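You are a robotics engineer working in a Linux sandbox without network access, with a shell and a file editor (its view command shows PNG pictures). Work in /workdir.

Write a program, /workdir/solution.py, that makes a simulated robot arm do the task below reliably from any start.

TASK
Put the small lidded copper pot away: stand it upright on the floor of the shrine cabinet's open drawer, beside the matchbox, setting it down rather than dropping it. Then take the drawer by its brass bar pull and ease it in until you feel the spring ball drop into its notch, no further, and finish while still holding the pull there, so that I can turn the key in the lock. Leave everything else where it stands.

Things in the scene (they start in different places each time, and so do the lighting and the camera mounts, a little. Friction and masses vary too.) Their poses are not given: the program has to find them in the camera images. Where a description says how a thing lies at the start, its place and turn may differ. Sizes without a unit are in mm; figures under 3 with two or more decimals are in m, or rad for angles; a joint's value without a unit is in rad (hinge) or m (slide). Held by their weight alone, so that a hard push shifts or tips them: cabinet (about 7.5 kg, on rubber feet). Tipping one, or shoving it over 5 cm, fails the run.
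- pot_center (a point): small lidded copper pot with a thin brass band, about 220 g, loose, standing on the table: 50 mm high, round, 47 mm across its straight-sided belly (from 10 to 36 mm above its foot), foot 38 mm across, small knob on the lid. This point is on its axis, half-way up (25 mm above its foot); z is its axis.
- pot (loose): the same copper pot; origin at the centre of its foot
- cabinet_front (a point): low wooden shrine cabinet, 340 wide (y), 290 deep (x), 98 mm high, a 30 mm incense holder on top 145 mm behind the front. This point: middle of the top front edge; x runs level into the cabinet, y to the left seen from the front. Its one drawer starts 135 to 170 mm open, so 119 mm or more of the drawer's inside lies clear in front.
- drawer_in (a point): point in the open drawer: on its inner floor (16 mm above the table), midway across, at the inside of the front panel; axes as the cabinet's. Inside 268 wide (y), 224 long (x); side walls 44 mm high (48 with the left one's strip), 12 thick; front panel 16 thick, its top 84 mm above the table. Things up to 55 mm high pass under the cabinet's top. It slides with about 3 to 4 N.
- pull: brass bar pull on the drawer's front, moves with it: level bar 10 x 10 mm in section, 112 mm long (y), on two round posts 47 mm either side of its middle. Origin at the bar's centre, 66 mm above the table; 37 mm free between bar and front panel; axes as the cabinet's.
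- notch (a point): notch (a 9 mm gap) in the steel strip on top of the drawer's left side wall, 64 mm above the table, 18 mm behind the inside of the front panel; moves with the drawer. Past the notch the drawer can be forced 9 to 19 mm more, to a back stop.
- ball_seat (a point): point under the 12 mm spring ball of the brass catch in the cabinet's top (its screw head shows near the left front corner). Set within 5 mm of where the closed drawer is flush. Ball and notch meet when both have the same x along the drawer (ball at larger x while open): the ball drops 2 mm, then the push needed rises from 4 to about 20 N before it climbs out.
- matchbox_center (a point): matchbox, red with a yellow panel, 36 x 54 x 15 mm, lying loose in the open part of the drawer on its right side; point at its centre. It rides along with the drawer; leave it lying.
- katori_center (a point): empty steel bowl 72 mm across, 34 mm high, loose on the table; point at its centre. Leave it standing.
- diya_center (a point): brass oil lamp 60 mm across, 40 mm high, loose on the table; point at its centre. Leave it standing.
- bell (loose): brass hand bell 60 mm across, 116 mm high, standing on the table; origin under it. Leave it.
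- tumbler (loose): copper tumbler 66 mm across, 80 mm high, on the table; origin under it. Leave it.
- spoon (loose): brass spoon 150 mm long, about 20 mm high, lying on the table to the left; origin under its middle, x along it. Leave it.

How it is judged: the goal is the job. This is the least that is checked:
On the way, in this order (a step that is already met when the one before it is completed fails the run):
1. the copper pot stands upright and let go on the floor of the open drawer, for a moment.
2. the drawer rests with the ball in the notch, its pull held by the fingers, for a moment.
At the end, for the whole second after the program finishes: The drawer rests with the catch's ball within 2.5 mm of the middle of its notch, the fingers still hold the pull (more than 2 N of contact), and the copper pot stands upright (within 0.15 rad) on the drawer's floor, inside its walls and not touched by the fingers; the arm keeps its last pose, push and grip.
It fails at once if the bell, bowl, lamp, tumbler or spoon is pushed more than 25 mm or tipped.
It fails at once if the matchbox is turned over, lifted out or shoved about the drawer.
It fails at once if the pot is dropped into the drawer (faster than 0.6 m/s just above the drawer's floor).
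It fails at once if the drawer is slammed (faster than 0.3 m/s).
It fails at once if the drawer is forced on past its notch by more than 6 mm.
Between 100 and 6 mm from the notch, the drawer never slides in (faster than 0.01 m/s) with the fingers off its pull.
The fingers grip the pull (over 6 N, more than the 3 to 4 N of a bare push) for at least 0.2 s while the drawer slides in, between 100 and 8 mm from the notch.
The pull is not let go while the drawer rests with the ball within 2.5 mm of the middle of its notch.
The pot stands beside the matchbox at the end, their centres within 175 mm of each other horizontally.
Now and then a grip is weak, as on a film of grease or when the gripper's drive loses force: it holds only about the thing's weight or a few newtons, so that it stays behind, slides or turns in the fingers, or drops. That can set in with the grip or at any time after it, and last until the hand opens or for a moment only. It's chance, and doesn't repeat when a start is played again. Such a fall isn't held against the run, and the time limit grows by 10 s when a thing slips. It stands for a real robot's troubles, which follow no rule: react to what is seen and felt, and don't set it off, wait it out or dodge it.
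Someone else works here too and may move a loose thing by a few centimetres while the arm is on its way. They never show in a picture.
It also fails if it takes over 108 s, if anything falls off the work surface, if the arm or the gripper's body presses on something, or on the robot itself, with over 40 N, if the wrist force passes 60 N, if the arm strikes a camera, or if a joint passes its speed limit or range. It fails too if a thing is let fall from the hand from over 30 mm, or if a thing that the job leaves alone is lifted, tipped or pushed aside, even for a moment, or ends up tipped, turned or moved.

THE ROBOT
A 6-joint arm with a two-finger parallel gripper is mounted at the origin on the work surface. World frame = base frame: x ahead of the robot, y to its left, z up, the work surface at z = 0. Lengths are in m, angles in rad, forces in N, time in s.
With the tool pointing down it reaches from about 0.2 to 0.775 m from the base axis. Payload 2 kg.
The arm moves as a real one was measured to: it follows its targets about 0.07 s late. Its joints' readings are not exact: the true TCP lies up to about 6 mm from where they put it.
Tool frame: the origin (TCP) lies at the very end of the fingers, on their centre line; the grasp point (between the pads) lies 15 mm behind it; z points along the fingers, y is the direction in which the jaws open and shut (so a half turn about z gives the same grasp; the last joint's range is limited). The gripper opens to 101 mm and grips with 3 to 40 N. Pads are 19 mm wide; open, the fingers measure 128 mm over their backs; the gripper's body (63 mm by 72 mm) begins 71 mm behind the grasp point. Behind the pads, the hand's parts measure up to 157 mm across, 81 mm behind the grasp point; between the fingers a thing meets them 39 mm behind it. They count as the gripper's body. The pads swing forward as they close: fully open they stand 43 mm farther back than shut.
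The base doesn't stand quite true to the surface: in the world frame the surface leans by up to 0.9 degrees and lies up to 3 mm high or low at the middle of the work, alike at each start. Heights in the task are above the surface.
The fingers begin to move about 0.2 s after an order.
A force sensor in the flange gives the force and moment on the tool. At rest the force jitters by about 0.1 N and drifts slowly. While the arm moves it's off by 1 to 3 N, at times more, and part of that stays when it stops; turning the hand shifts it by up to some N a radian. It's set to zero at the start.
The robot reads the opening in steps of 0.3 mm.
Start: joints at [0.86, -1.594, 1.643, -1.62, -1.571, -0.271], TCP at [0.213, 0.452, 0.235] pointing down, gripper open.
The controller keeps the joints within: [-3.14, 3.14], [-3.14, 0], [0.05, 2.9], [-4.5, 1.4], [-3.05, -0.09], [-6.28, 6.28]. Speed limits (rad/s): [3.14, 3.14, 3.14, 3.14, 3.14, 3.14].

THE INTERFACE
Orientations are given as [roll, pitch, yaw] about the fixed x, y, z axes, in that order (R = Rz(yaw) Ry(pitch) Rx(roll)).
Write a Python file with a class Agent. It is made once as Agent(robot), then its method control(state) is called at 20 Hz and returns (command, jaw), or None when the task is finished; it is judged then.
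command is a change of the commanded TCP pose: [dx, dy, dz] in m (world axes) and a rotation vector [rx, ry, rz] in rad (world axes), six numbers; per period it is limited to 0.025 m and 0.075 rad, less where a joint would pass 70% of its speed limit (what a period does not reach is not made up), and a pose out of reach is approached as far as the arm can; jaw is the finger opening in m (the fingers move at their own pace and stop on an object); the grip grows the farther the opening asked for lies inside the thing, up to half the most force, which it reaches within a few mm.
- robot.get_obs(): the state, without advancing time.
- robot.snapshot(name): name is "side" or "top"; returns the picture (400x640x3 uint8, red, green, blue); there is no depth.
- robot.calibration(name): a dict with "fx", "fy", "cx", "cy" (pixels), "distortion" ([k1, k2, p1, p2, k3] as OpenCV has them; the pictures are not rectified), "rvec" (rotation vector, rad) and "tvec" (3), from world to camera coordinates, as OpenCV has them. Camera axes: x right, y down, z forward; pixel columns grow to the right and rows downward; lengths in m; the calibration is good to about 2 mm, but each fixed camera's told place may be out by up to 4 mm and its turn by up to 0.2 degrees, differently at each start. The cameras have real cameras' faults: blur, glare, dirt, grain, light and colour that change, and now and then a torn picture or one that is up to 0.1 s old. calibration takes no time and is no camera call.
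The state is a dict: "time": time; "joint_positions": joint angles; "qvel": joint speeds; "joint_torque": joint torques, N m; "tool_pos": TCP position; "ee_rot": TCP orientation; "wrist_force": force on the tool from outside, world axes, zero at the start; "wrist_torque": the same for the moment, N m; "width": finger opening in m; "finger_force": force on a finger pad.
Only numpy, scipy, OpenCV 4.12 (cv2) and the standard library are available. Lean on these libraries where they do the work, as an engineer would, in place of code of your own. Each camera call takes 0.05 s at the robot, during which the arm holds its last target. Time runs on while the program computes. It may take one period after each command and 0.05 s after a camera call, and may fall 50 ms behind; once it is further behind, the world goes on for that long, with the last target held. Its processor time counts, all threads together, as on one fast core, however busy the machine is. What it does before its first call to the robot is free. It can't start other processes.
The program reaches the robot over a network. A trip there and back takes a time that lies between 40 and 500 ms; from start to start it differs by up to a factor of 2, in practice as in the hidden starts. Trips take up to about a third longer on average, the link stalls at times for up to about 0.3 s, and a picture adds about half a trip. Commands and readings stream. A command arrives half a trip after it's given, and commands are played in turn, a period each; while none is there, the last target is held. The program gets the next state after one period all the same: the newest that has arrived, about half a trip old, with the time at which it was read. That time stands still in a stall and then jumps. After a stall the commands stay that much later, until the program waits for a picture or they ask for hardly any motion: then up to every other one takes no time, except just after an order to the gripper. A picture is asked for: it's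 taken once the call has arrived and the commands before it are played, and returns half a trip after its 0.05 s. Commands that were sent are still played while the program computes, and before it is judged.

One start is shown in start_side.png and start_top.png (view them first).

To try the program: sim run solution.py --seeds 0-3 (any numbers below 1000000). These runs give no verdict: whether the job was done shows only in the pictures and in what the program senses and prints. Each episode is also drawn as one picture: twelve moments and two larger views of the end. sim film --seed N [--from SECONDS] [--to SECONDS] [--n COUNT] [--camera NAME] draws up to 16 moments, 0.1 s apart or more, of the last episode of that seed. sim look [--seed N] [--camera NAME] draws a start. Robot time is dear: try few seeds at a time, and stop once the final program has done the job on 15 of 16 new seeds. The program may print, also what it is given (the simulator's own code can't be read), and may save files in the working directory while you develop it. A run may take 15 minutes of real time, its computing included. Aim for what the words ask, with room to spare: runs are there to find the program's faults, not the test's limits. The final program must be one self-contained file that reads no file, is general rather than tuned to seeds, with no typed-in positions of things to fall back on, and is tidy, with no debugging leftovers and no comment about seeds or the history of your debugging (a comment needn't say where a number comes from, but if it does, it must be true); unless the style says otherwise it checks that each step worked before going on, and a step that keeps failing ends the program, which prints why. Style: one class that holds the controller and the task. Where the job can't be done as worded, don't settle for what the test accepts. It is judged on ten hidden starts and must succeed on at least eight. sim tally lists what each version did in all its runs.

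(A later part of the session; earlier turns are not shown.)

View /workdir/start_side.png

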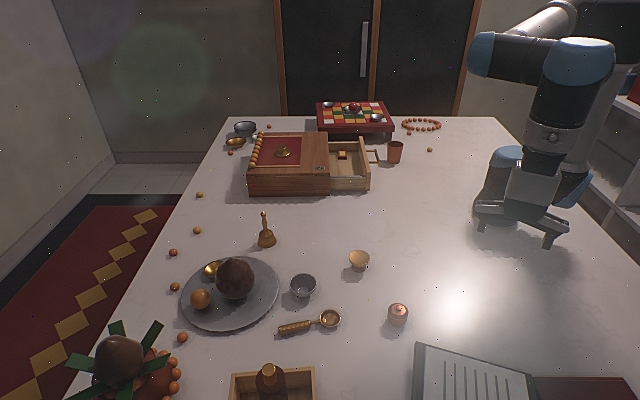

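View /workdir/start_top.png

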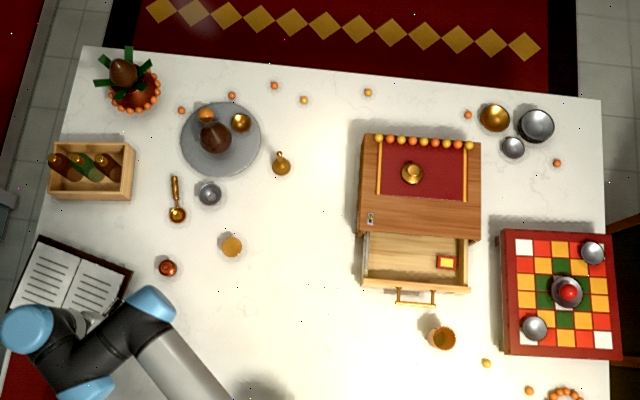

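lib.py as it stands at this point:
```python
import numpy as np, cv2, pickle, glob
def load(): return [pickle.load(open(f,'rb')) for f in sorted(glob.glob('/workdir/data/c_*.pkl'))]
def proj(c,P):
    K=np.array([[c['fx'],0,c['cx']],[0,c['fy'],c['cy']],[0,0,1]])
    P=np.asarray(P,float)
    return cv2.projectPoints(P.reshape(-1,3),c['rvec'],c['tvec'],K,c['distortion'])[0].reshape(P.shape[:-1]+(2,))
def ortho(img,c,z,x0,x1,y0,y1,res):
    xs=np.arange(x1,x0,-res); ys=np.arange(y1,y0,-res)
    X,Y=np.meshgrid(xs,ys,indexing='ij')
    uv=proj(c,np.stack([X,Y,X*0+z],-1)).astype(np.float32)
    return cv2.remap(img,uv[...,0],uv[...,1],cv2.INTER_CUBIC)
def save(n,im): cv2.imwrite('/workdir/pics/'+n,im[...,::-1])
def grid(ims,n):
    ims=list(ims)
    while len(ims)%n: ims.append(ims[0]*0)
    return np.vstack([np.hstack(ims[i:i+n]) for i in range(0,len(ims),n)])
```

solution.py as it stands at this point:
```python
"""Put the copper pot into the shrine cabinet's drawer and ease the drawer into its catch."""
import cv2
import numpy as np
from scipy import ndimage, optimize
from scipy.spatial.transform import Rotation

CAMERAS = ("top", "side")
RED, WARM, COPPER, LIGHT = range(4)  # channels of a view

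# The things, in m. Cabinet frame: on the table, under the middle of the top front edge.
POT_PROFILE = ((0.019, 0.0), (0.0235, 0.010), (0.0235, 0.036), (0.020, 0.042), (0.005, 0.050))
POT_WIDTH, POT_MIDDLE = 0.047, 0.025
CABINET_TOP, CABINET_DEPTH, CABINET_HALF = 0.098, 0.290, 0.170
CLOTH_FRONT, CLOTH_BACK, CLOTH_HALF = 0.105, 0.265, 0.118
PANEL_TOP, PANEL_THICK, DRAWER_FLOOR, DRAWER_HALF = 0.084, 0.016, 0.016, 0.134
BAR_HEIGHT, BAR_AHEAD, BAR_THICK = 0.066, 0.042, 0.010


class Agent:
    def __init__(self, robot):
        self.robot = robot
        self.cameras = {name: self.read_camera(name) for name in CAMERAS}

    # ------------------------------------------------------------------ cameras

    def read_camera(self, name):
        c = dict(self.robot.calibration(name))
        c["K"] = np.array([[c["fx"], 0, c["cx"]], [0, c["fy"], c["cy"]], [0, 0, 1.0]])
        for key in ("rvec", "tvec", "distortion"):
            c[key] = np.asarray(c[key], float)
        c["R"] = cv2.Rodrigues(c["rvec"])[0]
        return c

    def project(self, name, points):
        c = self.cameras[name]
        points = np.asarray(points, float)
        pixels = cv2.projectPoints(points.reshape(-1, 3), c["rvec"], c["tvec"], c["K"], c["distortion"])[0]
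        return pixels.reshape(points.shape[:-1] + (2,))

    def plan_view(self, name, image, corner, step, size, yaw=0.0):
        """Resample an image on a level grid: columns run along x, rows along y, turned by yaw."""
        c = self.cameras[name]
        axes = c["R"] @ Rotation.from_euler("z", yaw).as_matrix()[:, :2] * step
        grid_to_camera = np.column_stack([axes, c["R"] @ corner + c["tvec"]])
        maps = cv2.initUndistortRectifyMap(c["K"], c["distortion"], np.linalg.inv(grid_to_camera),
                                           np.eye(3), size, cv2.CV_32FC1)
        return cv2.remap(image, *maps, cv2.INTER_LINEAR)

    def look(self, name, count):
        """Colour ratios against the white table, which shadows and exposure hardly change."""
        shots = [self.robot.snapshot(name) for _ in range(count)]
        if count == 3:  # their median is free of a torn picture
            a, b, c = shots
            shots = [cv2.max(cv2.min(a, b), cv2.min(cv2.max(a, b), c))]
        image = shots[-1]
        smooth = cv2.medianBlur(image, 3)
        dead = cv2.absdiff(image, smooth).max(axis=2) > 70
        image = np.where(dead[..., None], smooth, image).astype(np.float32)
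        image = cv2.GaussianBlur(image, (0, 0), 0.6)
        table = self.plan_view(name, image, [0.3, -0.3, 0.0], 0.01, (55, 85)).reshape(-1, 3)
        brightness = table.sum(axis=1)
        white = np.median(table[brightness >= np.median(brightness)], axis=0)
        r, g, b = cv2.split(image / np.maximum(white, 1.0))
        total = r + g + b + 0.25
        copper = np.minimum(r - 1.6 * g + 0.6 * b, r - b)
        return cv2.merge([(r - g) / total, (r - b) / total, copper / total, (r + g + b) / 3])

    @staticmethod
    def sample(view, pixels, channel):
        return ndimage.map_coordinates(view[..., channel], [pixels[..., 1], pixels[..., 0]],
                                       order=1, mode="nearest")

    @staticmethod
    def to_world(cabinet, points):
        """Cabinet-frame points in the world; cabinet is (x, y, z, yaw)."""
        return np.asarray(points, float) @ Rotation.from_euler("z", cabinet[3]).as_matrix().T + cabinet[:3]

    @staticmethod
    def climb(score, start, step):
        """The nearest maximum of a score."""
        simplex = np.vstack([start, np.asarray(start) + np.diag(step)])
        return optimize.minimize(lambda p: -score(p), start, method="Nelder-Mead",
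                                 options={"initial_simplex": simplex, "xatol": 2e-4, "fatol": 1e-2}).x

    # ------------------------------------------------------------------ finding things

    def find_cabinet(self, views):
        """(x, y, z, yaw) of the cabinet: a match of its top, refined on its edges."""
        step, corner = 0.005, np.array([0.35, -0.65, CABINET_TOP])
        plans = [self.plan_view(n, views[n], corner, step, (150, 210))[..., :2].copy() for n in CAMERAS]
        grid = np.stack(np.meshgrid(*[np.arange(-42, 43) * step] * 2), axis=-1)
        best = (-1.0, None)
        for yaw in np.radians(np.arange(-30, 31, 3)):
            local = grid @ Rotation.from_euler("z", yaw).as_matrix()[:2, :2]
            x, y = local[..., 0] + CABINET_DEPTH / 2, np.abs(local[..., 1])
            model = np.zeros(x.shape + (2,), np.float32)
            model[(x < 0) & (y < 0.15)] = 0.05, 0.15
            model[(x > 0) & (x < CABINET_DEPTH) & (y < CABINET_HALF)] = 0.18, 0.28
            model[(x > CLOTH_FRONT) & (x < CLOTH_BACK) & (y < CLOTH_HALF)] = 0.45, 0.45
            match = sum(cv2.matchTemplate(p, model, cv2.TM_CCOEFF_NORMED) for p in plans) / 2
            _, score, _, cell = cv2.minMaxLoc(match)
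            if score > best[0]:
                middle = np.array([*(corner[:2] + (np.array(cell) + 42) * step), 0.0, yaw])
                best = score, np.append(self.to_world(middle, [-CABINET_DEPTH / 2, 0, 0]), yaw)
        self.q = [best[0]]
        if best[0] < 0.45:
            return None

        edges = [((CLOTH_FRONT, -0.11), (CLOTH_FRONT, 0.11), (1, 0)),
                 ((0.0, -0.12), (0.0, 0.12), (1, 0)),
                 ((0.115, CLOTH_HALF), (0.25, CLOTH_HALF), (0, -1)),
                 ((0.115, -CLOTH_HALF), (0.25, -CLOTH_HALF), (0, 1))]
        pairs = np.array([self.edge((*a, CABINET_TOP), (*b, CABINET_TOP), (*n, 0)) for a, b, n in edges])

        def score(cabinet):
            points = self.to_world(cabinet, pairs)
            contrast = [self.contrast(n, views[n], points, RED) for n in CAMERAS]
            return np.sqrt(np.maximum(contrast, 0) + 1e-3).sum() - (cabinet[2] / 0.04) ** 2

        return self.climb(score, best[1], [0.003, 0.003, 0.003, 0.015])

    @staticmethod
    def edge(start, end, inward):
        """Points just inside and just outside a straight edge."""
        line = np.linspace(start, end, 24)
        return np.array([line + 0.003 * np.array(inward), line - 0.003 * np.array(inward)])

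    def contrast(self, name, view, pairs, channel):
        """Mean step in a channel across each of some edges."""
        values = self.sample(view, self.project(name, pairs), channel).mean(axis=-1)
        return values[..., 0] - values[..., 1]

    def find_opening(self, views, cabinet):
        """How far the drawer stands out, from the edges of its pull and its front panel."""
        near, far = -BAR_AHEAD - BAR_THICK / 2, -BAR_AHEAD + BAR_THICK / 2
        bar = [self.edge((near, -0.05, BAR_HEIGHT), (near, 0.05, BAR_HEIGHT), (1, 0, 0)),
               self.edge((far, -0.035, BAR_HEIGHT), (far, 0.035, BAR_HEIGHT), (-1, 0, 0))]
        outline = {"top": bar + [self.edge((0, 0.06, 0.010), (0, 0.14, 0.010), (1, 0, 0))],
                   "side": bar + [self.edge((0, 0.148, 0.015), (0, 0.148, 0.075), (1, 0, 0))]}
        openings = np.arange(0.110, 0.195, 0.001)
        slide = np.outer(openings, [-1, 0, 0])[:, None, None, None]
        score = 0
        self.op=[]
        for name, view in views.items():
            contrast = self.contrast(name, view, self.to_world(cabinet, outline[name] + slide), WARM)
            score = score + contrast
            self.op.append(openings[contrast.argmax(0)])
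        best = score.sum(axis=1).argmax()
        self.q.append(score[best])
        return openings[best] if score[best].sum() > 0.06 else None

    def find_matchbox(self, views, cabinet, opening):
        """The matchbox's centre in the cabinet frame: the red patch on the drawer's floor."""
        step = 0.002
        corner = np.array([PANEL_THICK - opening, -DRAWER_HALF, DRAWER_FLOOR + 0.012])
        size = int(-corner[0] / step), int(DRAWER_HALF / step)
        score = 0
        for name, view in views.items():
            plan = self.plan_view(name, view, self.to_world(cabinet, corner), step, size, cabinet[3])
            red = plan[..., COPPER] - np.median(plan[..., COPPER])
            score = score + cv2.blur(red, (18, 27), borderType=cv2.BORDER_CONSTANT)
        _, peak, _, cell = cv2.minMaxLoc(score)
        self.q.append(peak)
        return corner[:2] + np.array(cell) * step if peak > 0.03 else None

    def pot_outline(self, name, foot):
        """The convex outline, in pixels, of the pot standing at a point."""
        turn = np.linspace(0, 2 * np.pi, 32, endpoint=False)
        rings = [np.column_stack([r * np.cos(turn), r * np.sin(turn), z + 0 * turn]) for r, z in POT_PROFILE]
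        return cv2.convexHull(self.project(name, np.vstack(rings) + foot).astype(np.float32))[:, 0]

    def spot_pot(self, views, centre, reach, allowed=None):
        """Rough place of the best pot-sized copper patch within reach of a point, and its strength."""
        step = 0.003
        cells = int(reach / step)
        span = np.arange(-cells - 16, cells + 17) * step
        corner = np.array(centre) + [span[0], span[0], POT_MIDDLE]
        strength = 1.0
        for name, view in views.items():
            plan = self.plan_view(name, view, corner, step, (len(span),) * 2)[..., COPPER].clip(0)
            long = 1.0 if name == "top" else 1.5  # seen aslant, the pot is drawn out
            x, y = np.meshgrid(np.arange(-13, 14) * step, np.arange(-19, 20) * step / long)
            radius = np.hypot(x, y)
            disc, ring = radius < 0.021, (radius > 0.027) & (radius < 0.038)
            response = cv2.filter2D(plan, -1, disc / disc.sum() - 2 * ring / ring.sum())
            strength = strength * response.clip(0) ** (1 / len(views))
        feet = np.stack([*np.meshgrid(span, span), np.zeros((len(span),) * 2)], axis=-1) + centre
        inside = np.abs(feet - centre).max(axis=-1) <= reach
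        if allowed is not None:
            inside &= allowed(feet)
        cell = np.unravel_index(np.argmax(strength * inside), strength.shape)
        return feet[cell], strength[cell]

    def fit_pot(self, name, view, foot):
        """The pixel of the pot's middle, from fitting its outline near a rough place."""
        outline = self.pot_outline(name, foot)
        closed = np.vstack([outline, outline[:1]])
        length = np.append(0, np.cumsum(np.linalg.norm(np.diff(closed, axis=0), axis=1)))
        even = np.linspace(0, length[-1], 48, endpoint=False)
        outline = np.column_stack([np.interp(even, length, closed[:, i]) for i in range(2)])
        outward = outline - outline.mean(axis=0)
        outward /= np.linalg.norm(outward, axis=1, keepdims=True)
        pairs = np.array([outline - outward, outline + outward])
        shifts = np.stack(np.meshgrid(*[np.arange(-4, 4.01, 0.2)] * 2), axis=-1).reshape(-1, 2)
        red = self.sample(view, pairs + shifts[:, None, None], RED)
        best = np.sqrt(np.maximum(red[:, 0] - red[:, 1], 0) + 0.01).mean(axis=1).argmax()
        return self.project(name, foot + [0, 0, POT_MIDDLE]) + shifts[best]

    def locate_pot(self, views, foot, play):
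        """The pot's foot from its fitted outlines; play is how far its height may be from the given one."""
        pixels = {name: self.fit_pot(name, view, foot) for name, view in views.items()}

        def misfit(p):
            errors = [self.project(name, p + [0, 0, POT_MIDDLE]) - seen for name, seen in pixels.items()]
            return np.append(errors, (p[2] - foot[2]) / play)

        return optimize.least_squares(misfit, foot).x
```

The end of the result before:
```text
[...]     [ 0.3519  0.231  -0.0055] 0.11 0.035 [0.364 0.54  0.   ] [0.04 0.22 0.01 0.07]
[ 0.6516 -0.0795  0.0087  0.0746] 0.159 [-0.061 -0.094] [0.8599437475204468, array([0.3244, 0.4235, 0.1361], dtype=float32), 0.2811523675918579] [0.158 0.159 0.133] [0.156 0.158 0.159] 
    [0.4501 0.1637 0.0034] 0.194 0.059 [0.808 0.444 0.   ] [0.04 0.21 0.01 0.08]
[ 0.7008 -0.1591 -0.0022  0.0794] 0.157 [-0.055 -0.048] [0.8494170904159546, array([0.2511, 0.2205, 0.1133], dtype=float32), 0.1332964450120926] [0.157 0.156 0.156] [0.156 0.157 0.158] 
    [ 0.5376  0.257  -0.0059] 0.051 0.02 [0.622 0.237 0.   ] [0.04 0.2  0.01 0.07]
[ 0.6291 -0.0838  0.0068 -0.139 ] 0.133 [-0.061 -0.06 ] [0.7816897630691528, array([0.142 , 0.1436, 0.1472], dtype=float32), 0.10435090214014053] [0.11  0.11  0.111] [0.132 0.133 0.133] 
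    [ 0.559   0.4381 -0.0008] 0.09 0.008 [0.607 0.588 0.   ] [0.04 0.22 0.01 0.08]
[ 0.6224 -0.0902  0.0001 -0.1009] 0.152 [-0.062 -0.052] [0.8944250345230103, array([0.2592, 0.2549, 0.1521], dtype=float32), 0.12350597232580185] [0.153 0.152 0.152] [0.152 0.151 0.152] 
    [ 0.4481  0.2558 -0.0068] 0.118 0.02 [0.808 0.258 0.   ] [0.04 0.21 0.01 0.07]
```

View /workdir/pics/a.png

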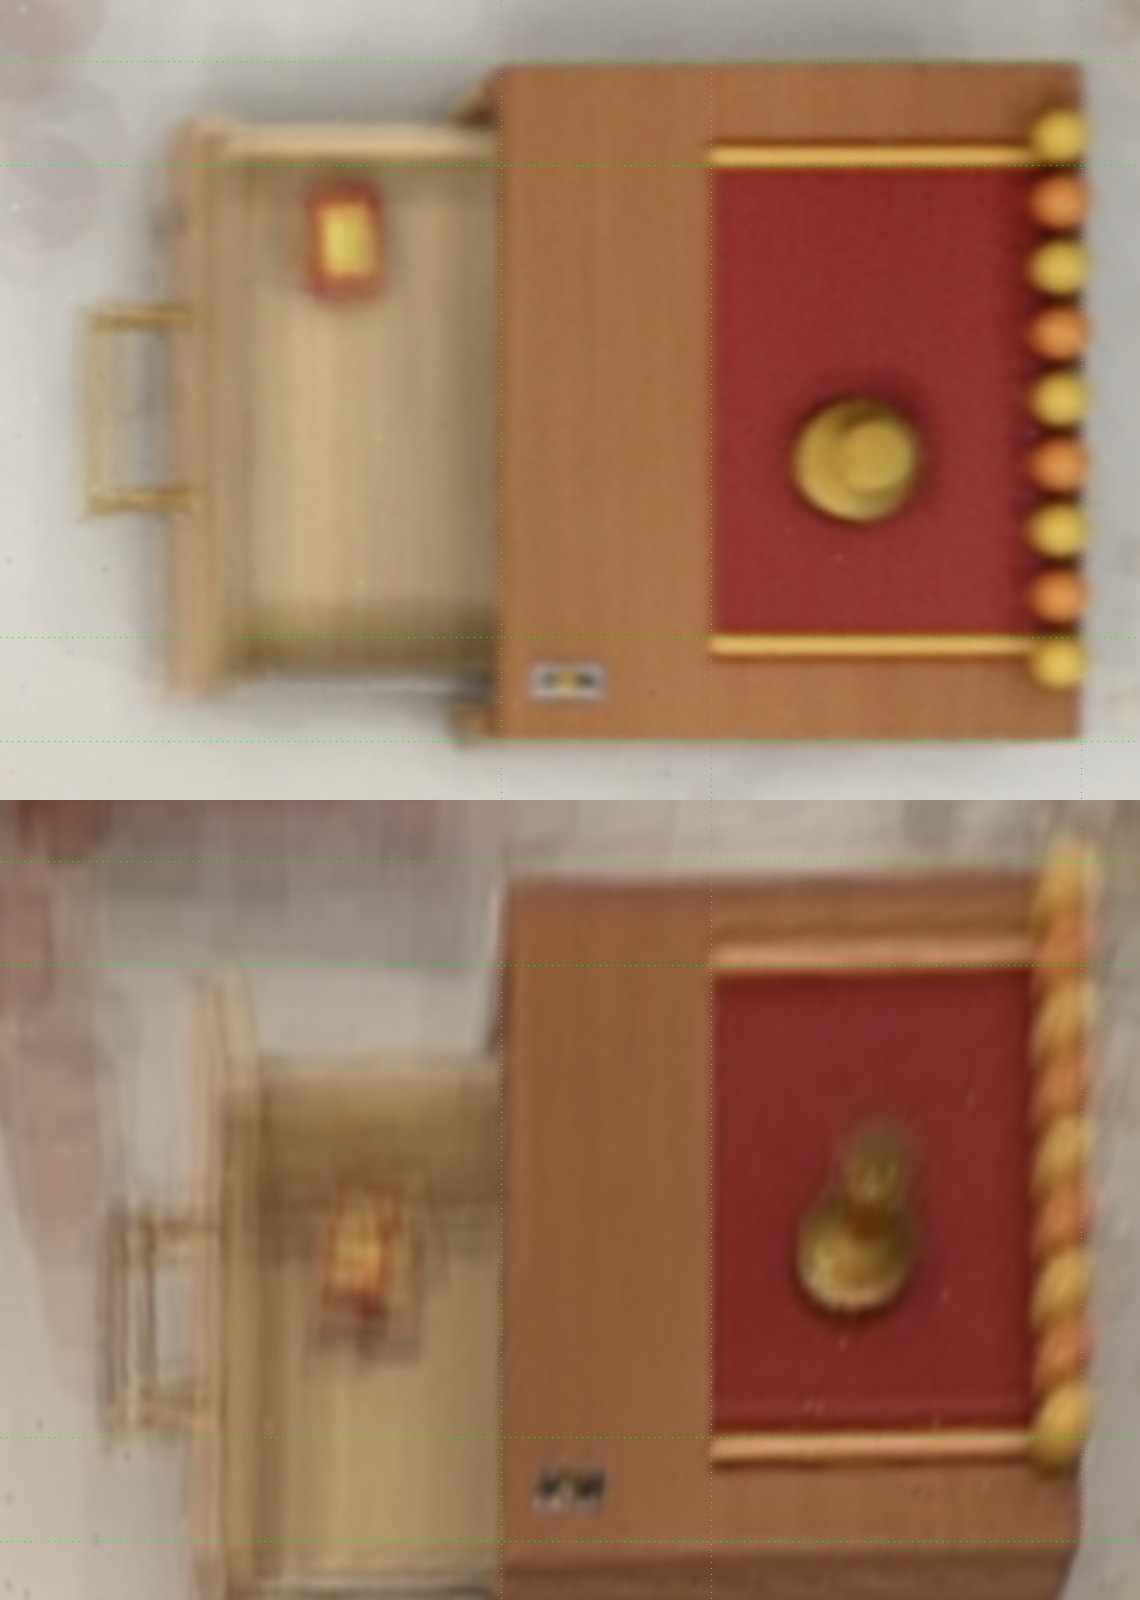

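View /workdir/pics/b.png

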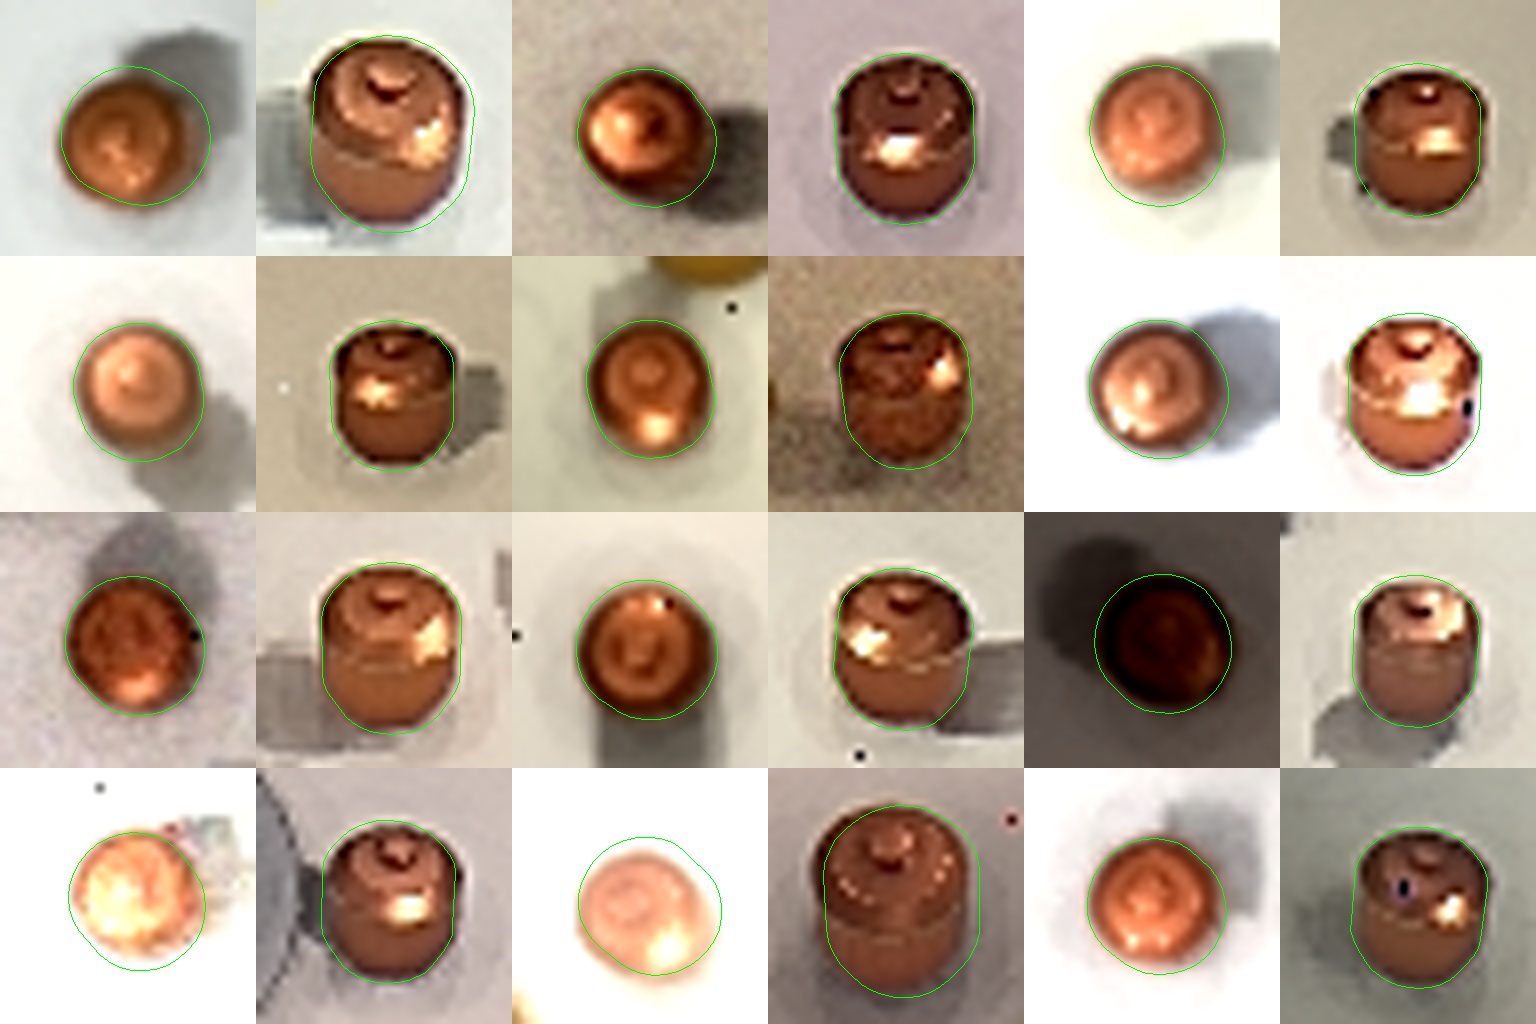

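```bash
cd /workdir; python3 - <<'E'
s=open('solution.py').read()
s=s.replace("        self.q = [best[0]]\n","").replace("        self.op=[]\n","").replace("            self.op.append(openings[contrast.argmax(0)])\n","").replace("        self.q.append(score[best])\n","")
a=s.index("            red = plan[..., COPPER] - np.median"); b=s.index("    def pot_outline")
s=s[:a]+'''            score = score + plan[..., COPPER] - np.median(plan[..., COPPER])
        near = cv2.blur(score, (18, 27), borderType=cv2.BORDER_CONSTANT)
        _, peak, _, (column, row) = cv2.minMaxLoc(near)
        if peak < 0.03:
            return None
        red = np.zeros_like(score)
        window = np.s_[max(row - 32, 0):row + 32, max(column - 18, 0):column + 18]
        red[window] = score[window] > peak / 2
        return corner[:2] + np.array(ndimage.center_of_mass(red))[::-1] * step

'''+s[b:]
s=s.replace('''BAR_THICK = 0.066, 0.042, 0.010
''','''BAR_THICK = 0.066, 0.042, 0.010

# The hand and its moves.
PERIOD = 0.05
FINGER_LINK, FINGER_SLANT = 0.055, 0.058  # the pads' swing, fitted to 43 mm back at 101 mm open
POT_OPENING, BAR_OPENING = 0.076, 0.032
TIPS_ON_POT = 0.011  # height of the fingertips above the foot of the gripped pot
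TRAVEL_HEIGHT = 0.140
ATTEMPTS = 4
''')
s=s.replace('''for name in CAMERAS}

    # ------------------------------------------------------------------ cameras
''','''for name in CAMERAS}
        self.state = robot.get_obs()
        self.target = np.array(self.state["tool_pos"], float)  # commanded TCP position
        self.yaw = float(self.state["ee_rot"][2])  # commanded turn of the down-pointing hand
        self.jaw = float(self.state["width"])
        self.lookout = self.target.copy()
        self.forces = []
        self.steps = self.task()

    def control(self, state):
        self.state = state
        self.forces = self.forces[-7:] + [np.array(state["wrist_force"])]
        target, yaw = self.target.copy(), self.yaw
        try:
            next(self.steps)
        except StopIteration:
            return None
        except RuntimeError as reason:
            print(f"Stopped at {state['time']:.1f} s: {reason}")
            return None
        return [*(self.target - target), 0.0, 0.0, self.yaw - yaw], self.jaw

    # ------------------------------------------------------------------ the task
#TASK
    # ------------------------------------------------------------------ cameras
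''')
task='''
    def task(self):
        views = {name: self.look(name, 3) for name in CAMERAS}
        self.cabinet = self.find_cabinet(views)
        self.opening = self.find_opening(views, self.cabinet)
        matchbox = self.find_matchbox(views, self.cabinet, self.opening)
        foot, _ = self.spot_pot(views, np.array([0.5, 0.25, 0.0]), 0.3, lambda p: p[..., 1] > self.cabinet[1] + 0.18)
        foot = self.locate_pot(views, foot, 0.003)
        yaw = self.grasp_yaw(views, foot)
        self.note('see', self.cabinet, self.opening, matchbox, foot, yaw)
        self.jaw = POT_OPENING
        yield from self.move([*foot[:2], TRAVEL_HEIGHT], yaw)
        yield from self.settle()
        side = {"side": self.look("side", 1)}
        again, strength = self.spot_pot(side, foot, 0.08)
        self.note('again', self.locate_pot(side, again, 1e-5) - self.locate_pot({"side": views["side"]}, foot, 1e-5), strength)
        z = TIPS_ON_POT - self.swing(POT_WIDTH)
        yield from self.move([*foot[:2], 0.05])
        yield from self.move([*foot[:2], z], speed=0.03)
        yield from self.settle()
        self.look("side", 1)
        self.note('close')
        yield from self.set_jaw(POT_WIDTH - 0.012, 0.04)
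        self.note('lift')
        yield from self.move([*foot[:2], TRAVEL_HEIGHT], speed=0.12)
        spot = self.to_world(self.cabinet, [(PANEL_THICK - self.opening) / 2, matchbox[1] + 0.11, 0])
        yield from self.move([*spot[:2], TRAVEL_HEIGHT], self.nearest(self.cabinet[3]), speed=0.2)
        yield from self.move([*spot[:2], z + DRAWER_FLOOR + 0.012], speed=0.1)
        yield from self.settle()
        self.note('down')
        rest = self.force(6)
        yield from self.creep([0, 0, -1], 0.025, 0.004, lambda: self.force()[2] - rest[2] > 5)
        self.note('touch')
        yield from self.wait(1.0)
        self.look("side", 1)
        self.note('open')
        yield from self.set_jaw(0.068, 0.04)
        yield from self.move([*spot[:2], TRAVEL_HEIGHT], speed=0.12)
        bar = self.to_world(self.cabinet, [-self.opening - BAR_AHEAD, 0, 0])
        self.jaw = BAR_OPENING
        yield from self.move([*bar[:2], TRAVEL_HEIGHT], self.nearest(self.cabinet[3] + np.pi / 2))
        yield from self.move([*bar[:2], 0.09])
        yield from self.settle()
        self.look("side", 1), self.look("top", 1)
        self.note('bar down')
        rest = self.force(6)
        yield from self.creep([0, 0, -1], 0.09 - 0.054, 0.015, lambda: self.force()[2] - rest[2] > 6)
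        yield from self.settle()
        rest = self.force(6)
        self.note('bar close')
        yield from self.set_jaw(0.0, 0.02)
        self.note('opening', self.find_opening({"side": self.look("side", 1)}, self.cabinet))
        inward = self.to_world(self.cabinet, [1, 0, 0]) - self.cabinet[:3]
        yield from self.move(self.target + inward * (self.opening - 0.02), speed=0.04)
        yield from self.settle()
        self.note('creep')
        yield from self.creep(inward, 0.035, 0.003, lambda: (rest - self.force()) @ inward > 11)
        self.note('stop')
        yield from self.wait(1.0)
        self.look("side", 1), self.look("top", 1)
        yield from self.creep(-inward, 0.003, 0.002, lambda: False)
        yield from self.wait(1.0)

    # ------------------------------------------------------------------ moving

    @staticmethod
    def swing(width):
        """How far behind the TCP the fingertips stand at an opening."""
        slant = np.arcsin(np.sin(FINGER_SLANT) + width / 2 / FINGER_LINK)
        return FINGER_LINK * (np.cos(FINGER_SLANT) - np.cos(slant))

    def nearest(self, yaw):
        """Of a yaw and its half turns, the one nearest the hand's present yaw."""
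        return self.yaw + (yaw - self.yaw + np.pi / 2) % np.pi - np.pi / 2

    def force(self, count=2):
        return np.mean(self.forces[-count:], axis=0)

    def wait(self, seconds):
        for _ in range(round(seconds / PERIOD)):
            yield

    def move(self, goal, yaw=None, speed=0.3, until=None):
        """A smooth straight move with the given top speed; True if `until` cut it short."""
        start, start_yaw = self.target.copy(), self.yaw
        way = np.asarray(goal, float) - start
        turn = 0.0 if yaw is None else yaw - start_yaw
        length = np.linalg.norm(way)
        cruise = max(length / speed, abs(turn) / 1.0, PERIOD)
        ramp = np.hanning(round(min(0.5, 0.15 + 2 * length / cruise) / PERIOD) + 2)
        profile = np.cumsum(np.convolve(np.ones(int(np.ceil(cruise / PERIOD))), ramp[1:-1]))
        for share in profile / profile[-1]:
            if until is not None and until():
                return True
            self.target, self.yaw = start + share * way, start_yaw + share * turn
            yield
        return False

    def creep(self, direction, distance, speed, until):
        return (yield from self.move(self.target + np.asarray(direction) * distance, speed=speed, until=until))

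    def settle(self):
        """Wait until the readings show the arm at rest on its target."""
        still = 0
        for _ in range(50):
            arrived = np.linalg.norm(self.state["tool_pos"] - self.target) < 0.0015
            still = still + 1 if arrived and np.abs(self.state["qvel"]).max() < 0.015 else 0
            if still >= 4:
                return
            yield

    def set_jaw(self, width, speed):
        """Move the fingers at a gentle pace and wait until they have come to rest."""
        count = int(abs(width - self.jaw) / speed / PERIOD) + 2
        for self.jaw in np.linspace(self.jaw, width, count)[1:]:
            yield
        yield from self.wait(1.0)
'''
s=s.replace("#TASK",task)
s+='''
    def grasp_yaw(self, views, foot):
        """The turn of the hand that keeps its open fingers farthest from the pot's neighbours."""
        step, cells = 0.004, 40
        x, y = np.meshgrid(*[np.arange(-cells, cells + 1) * step] * 2)
        yaws = self.yaw + np.radians(np.arange(-90, 90, 5))
        along = np.abs(np.multiply.outer(np.sin(yaws), x) - np.multiply.outer(np.cos(yaws), y))
        across = np.abs(np.multiply.outer(np.cos(yaws), x) + np.multiply.outer(np.sin(yaws), y))
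        cost = 0.05 * np.abs(yaws - self.yaw)
        for height, half_length, half_width in HAND_SECTIONS:
            filled = np.hypot(x, y) > 0.034
            for name, view in views.items():
                plan = self.plan_view(name, view, foot + [x[0, 0], y[0, 0], height], step, x.shape)
                table = cv2.GaussianBlur(cv2.morphologyEx(plan[..., LIGHT], cv2.MORPH_CLOSE, np.ones((25, 25))), (0, 0), 4)
                dark = (0.85 - plan[..., LIGHT] / np.maximum(table, 0.05)) / 0.4
                coloured = (plan[..., WARM] - np.median(plan[..., WARM]) - 0.03) / 0.08
                filled = filled * np.maximum(dark, coloured).clip(0, 1)
            gap = np.hypot((along - half_length).clip(0), (across - half_width).clip(0))
            cost += (np.sqrt(filled) * np.exp(-gap / 0.008)).sum(axis=(1, 2))
        return yaws[cost.argmin()]
'''
s=s.replace("TRAVEL_HEIGHT = 0.140\n","""# Height above the table, half length and half width of the hand when it stands open around the pot.
HAND_SECTIONS = ((0.020, 0.052, 0.010), (0.035, 0.052, 0.010), (0.055, 0.060, 0.015),
                 (0.075, 0.068, 0.020), (0.100, 0.068, 0.036))
TRAVEL_HEIGHT = 0.140
""")
open('solution.py','w').write(s)
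E
cat > wrap.txt <<'E'


import pickle as _p, time as _t, os as _o
np.set_printoptions(precision=4, suppress=True, linewidth=200)
class _Rob:
    def __init__(s, r, log): s.r=r; s.log=log
    def calibration(s,n): return s.r.calibration(n)
    def get_obs(s): return s.r.get_obs()
    def snapshot(s,n):
        im=s.r.snapshot(n); s.log['pics'].append((len(s.log['rows']),n,im)); return im
_Base=Agent
class Agent(_Base):
    def __init__(s, robot):
        s.log={'pics':[],'rows':[],'notes':[],'cal':{n:robot.calibration(n) for n in CAMERAS}}
        s.name='/workdir/data/r_%d.pkl'%(_t.time()*1000%1e9)
        super().__init__(_Rob(robot,s.log)); print(s.name)
    def note(s,*a):
        s.log['notes'].append((len(s.log['rows']),a)); print('%.1f'%s.state['time'],*a,'| p',s.state['tool_pos'],'w %.4f ff %.1f'%(s.state['width'],s.state['finger_force']),'F',s.force().round(1))
    def control(s,st):
        try: r=super().control(st)
        except Exception:
            _p.dump(s.log,open(s.name,'wb')); raise
        s.log['rows'].append((st,s.target.copy(),s.yaw,s.jaw))
        if r is None or (st['time']>104 and len(s.log['rows'])%20==0): _p.dump(s.log,open(s.name,'wb'))
        return r
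E
cat > t2.py <<'E'
exec(open('t1.py').read().split('A=[]')[0])
A=[]
for d in load():
    R.get_obs=lambda s:s.d['st']
    a=S.Agent(R(d))
    v={n:a.look(n,3) for n in S.CAMERAS}
    cab=a.find_cabinet(v);op=a.find_opening(v,cab); mb=a.find_matchbox(v,cab,op)
    f,s=a.spot_pot(v,np.array([.52,.3,0]),.3,lambda p:p[...,1]>cab[1]+.18);p=a.locate_pot(v,f,.003)
    t=time.time();y=a.grasp_yaw(v,p); print(mb,y,time.time()-t)
    im=a.plan_view('top',d['top'][0],p+[-.15,-.15,.025],.001,(300,300))
    j=np.array([np.sin(y),-np.cos(y)])
    for sg in(1,-1): cv2.line(im,tuple((150+sg*j*38).astype(int)),tuple((150+sg*j*68).astype(int)),(0,255,0),4)
    A.append(im)
save('a.png',grid(A,4))
E
python3 t2.py
```

View /workdir/pics/a.png

```text
[-0.0587 -0.0955] 2.3527304764218644 0.04244875907897949
[-0.0652 -0.0871] 1.3055329252439338 0.038987159729003906
[-0.0628 -0.0725] 1.741877238254976 0.037065744400024414
[-0.0593 -0.0845] 0.8692006121546161 0.03795146942138672
[-0.0614 -0.087 ] 2.614529864336866 0.03889346122741699
[-0.0646 -0.0892] 1.567356313030717 0.040699005126953125
[-0.0606 -0.0832] 0.08377844878576202 0.04310131072998047
[-0.0706 -0.0771] 0.258335374034968 0.0394747257232666
[-0.0642 -0.0991] 1.4800538503938525 0.04332256317138672
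[-0.0568 -0.07  ] -0.3525178640556057 0.03917717933654785
[-0.0635 -0.0863] 1.5673323132165264 0.03620457649230957
[-0.061  -0.0786] 1.3928113878313806 0.03484487533569336
```

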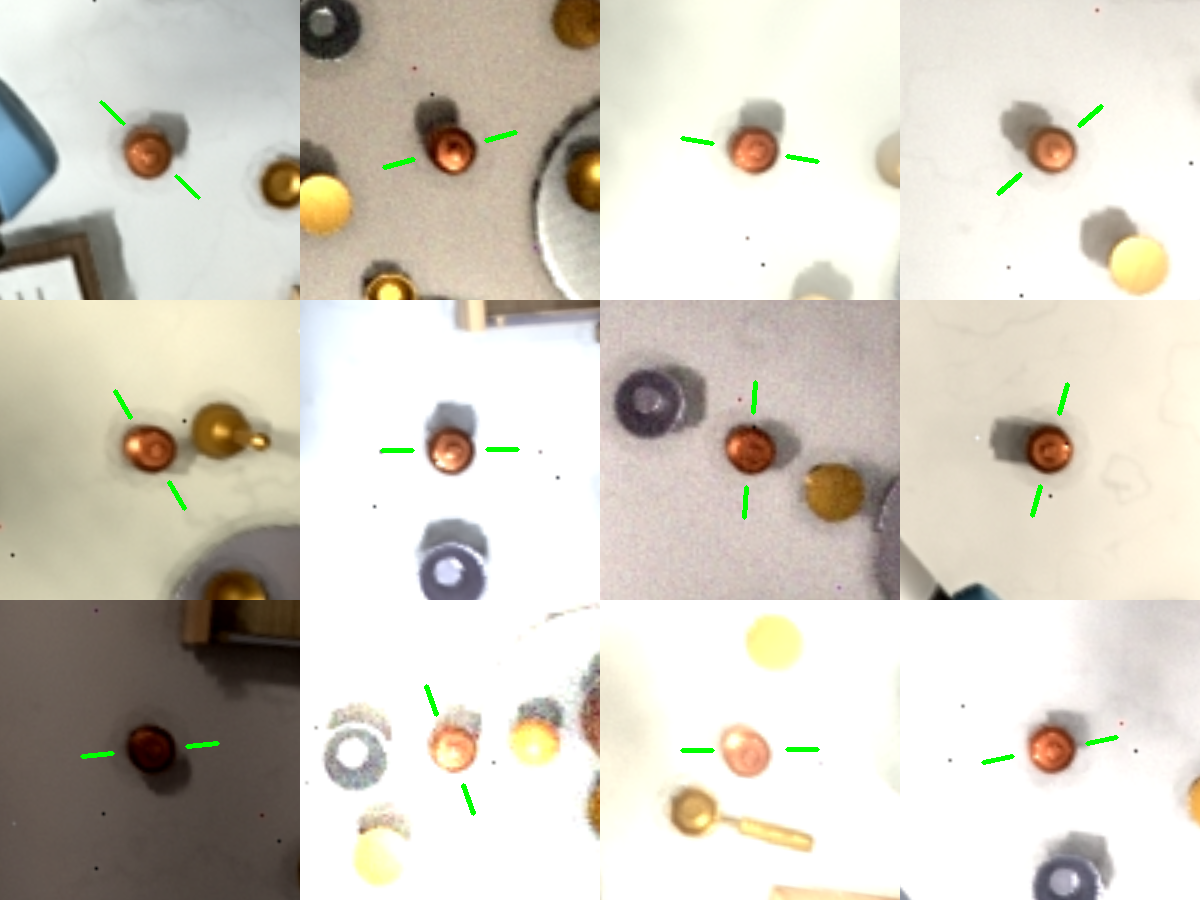

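```bash
cd /workdir; cat > run.sh <<'E'
cd /workdir; cat solution.py wrap.txt > dev.py; sim run dev.py --seeds $1
E
cat > plot.py <<'E'
import sys,pickle,numpy as np,cv2
from lib import *
np.set_printoptions(precision=4,suppress=True,linewidth=200)
L=pickle.load(open(sys.argv[1],'rb')); t0,t1=float(sys.argv[2]),float(sys.argv[3]); k=int(sys.argv[4]) if len(sys.argv)>4 else 2
for i,(s,tg,y,j) in enumerate(L['rows']):
    if t0<=s['time']<=t1 and i%k==0: print('%.2f'%s['time'],(s['tool_pos']*1e3).round(1),(tg*1e3).round(1),'j %.1f w %.1f ff %.1f'%(j*1e3,s['width']*1e3,s['finger_force']),s['wrist_force'].round(1),s['wrist_torque'].round(2))
E
bash run.sh 0-1; ls pics
```

```text
seed 0: ran (53.77 s, 0.13 s of it while the program computed)
  peaks (forces smoothed over 0.04 s; joint_speed as a share of its limit): {'wrist_N': 31.95, 'joint_speed': 0.36}
  printed:
    /workdir/data/r_222242312.pkl
    0.0 see [ 0.6252 -0.2477  0.0023 -0.1235] 0.15900000000000003 [-0.0631 -0.0724] [ 0.5543  0.1439 -0.0004] 1.6546107756552595 | p [0.2129 0.4524 0.235 ] w 0.1008 ff 0.0 F [0. 0. 0.]
    5.4 again [-0.      0.0002  0.    ] 0.121031485 | p [0.5543 0.1439 0.14  ] w 0.0759 ff 0.0 F [-5.7 -0.1  0.1]
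    8.9 close | p [0.5543 0.1439 0.0042] w 0.0759 ff 0.0 F [-4.9 -0.1 -0. ]
    11.5 lift | p [0.5546 0.1439 0.0045] w 0.0459 ff 19.2 F [-5.7 -0.1  4.2]
    17.1 down | p [ 0.5588 -0.2014  0.032 ] w 0.0459 ff 20.0 F [-10.6 -10.5  -1.7]
    20.5 touch | p [ 0.559  -0.2015  0.0208] w 0.0459 ff 20.5 F [-12.2  -9.    4.7]
    21.5 open | p [ 0.5597 -0.2018  0.0204] w 0.0459 ff 21.5 F [-14.8  -6.6  18.4]
    28.4 bar down | p [ 0.4258 -0.2229  0.09  ] w 0.0319 ff 0.0 F [ -0.9 -17.6   0.1]
    32.8 bar close | p [ 0.4258 -0.2229  0.054 ] w 0.0319 ff 0.0 F [ -0.8 -18.4   0.3]
    35.5 opening 0.15700000000000003 | p [ 0.4257 -0.2229  0.0542] w 0.0089 ff 17.0 F [ -2.9 -16.9   5.5]
    42.1 creep | p [ 0.564  -0.2419  0.0556] w 0.0089 ff 18.4 F [ -6.  -24.9  14.9]
    47.6 stop | p [ 0.5784 -0.2439  0.0558] w 0.0089 ff 19.1 F [-12.8 -24.6  20.1]
seed 1: ran (55.07 s, 0.13 s of it while the program computed)
  peaks (forces smoothed over 0.04 s; joint_speed as a share of its limit): {'wrist_N': 35.05, 'joint_speed': 0.39}
  printed:
    /workdir/data/r_222242019.pkl
    0.0 see [ 0.6407 -0.0762 -0.0026  0.1266] 0.14800000000000002 [-0.0588 -0.0953] [0.4395 0.4459 0.0005] 2.3527304764218644 | p [0.2129 0.4524 0.235 ] w 0.1008 ff 0.0 F [0. 0. 0.]
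    5.3 again [-0.0003  0.0002  0.    ] 0.115551025 | p [0.4395 0.4459 0.14  ] w 0.0759 ff 0.0 F [2.  7.3 0.6]
    8.9 close | p [0.4395 0.4459 0.0042] w 0.0759 ff 0.0 F [1.9 7.1 0.8]
    11.4 lift | p [0.4397 0.446  0.0045] w 0.0459 ff 19.5 F [2.1 6.8 3.8]
    18.0 down | p [ 0.5732 -0.0699  0.032 ] w 0.0459 ff 19.9 F [-1.4 11.6 -0.9]
    20.8 touch | p [ 0.5735 -0.07    0.023 ] w 0.0459 ff 20.5 F [-3.4 10.5  5.7]
    21.8 open | p [ 0.5742 -0.0701  0.0226] w 0.0459 ff 21.5 F [-6.3 12.8 20.3]
    28.6 bar down | p [ 0.4522 -0.1002  0.09  ] w 0.0319 ff 0.0 F [2.3 2.5 0.6]
    32.8 bar close | p [ 0.4522 -0.1002  0.054 ] w 0.0319 ff 0.0 F [1.5 2.9 0.8]
    35.5 opening 0.14500000000000002 | p [ 0.4522 -0.1002  0.0542] w 0.0089 ff 17.0 F [-0.6  3.7  6.2]
    41.9 creep | p [ 0.5799 -0.0845  0.0555] w 0.0089 ff 18.7 F [-3.3  3.3 18.3]
    48.8 stop | p [ 0.5985 -0.0822  0.0556] w 0.0089 ff 19.6 F [-9.5  2.6 24.9]
seed 0 drawn, picture: /workdir/pics/film_14_0.png
seed 1 drawn, picture: /workdir/pics/film_14_1.png
2 run
a.png
b.png
c.png
film_14_0.png
film_14_1.png
look_1.png
look_2.png
side.png
top.png
```

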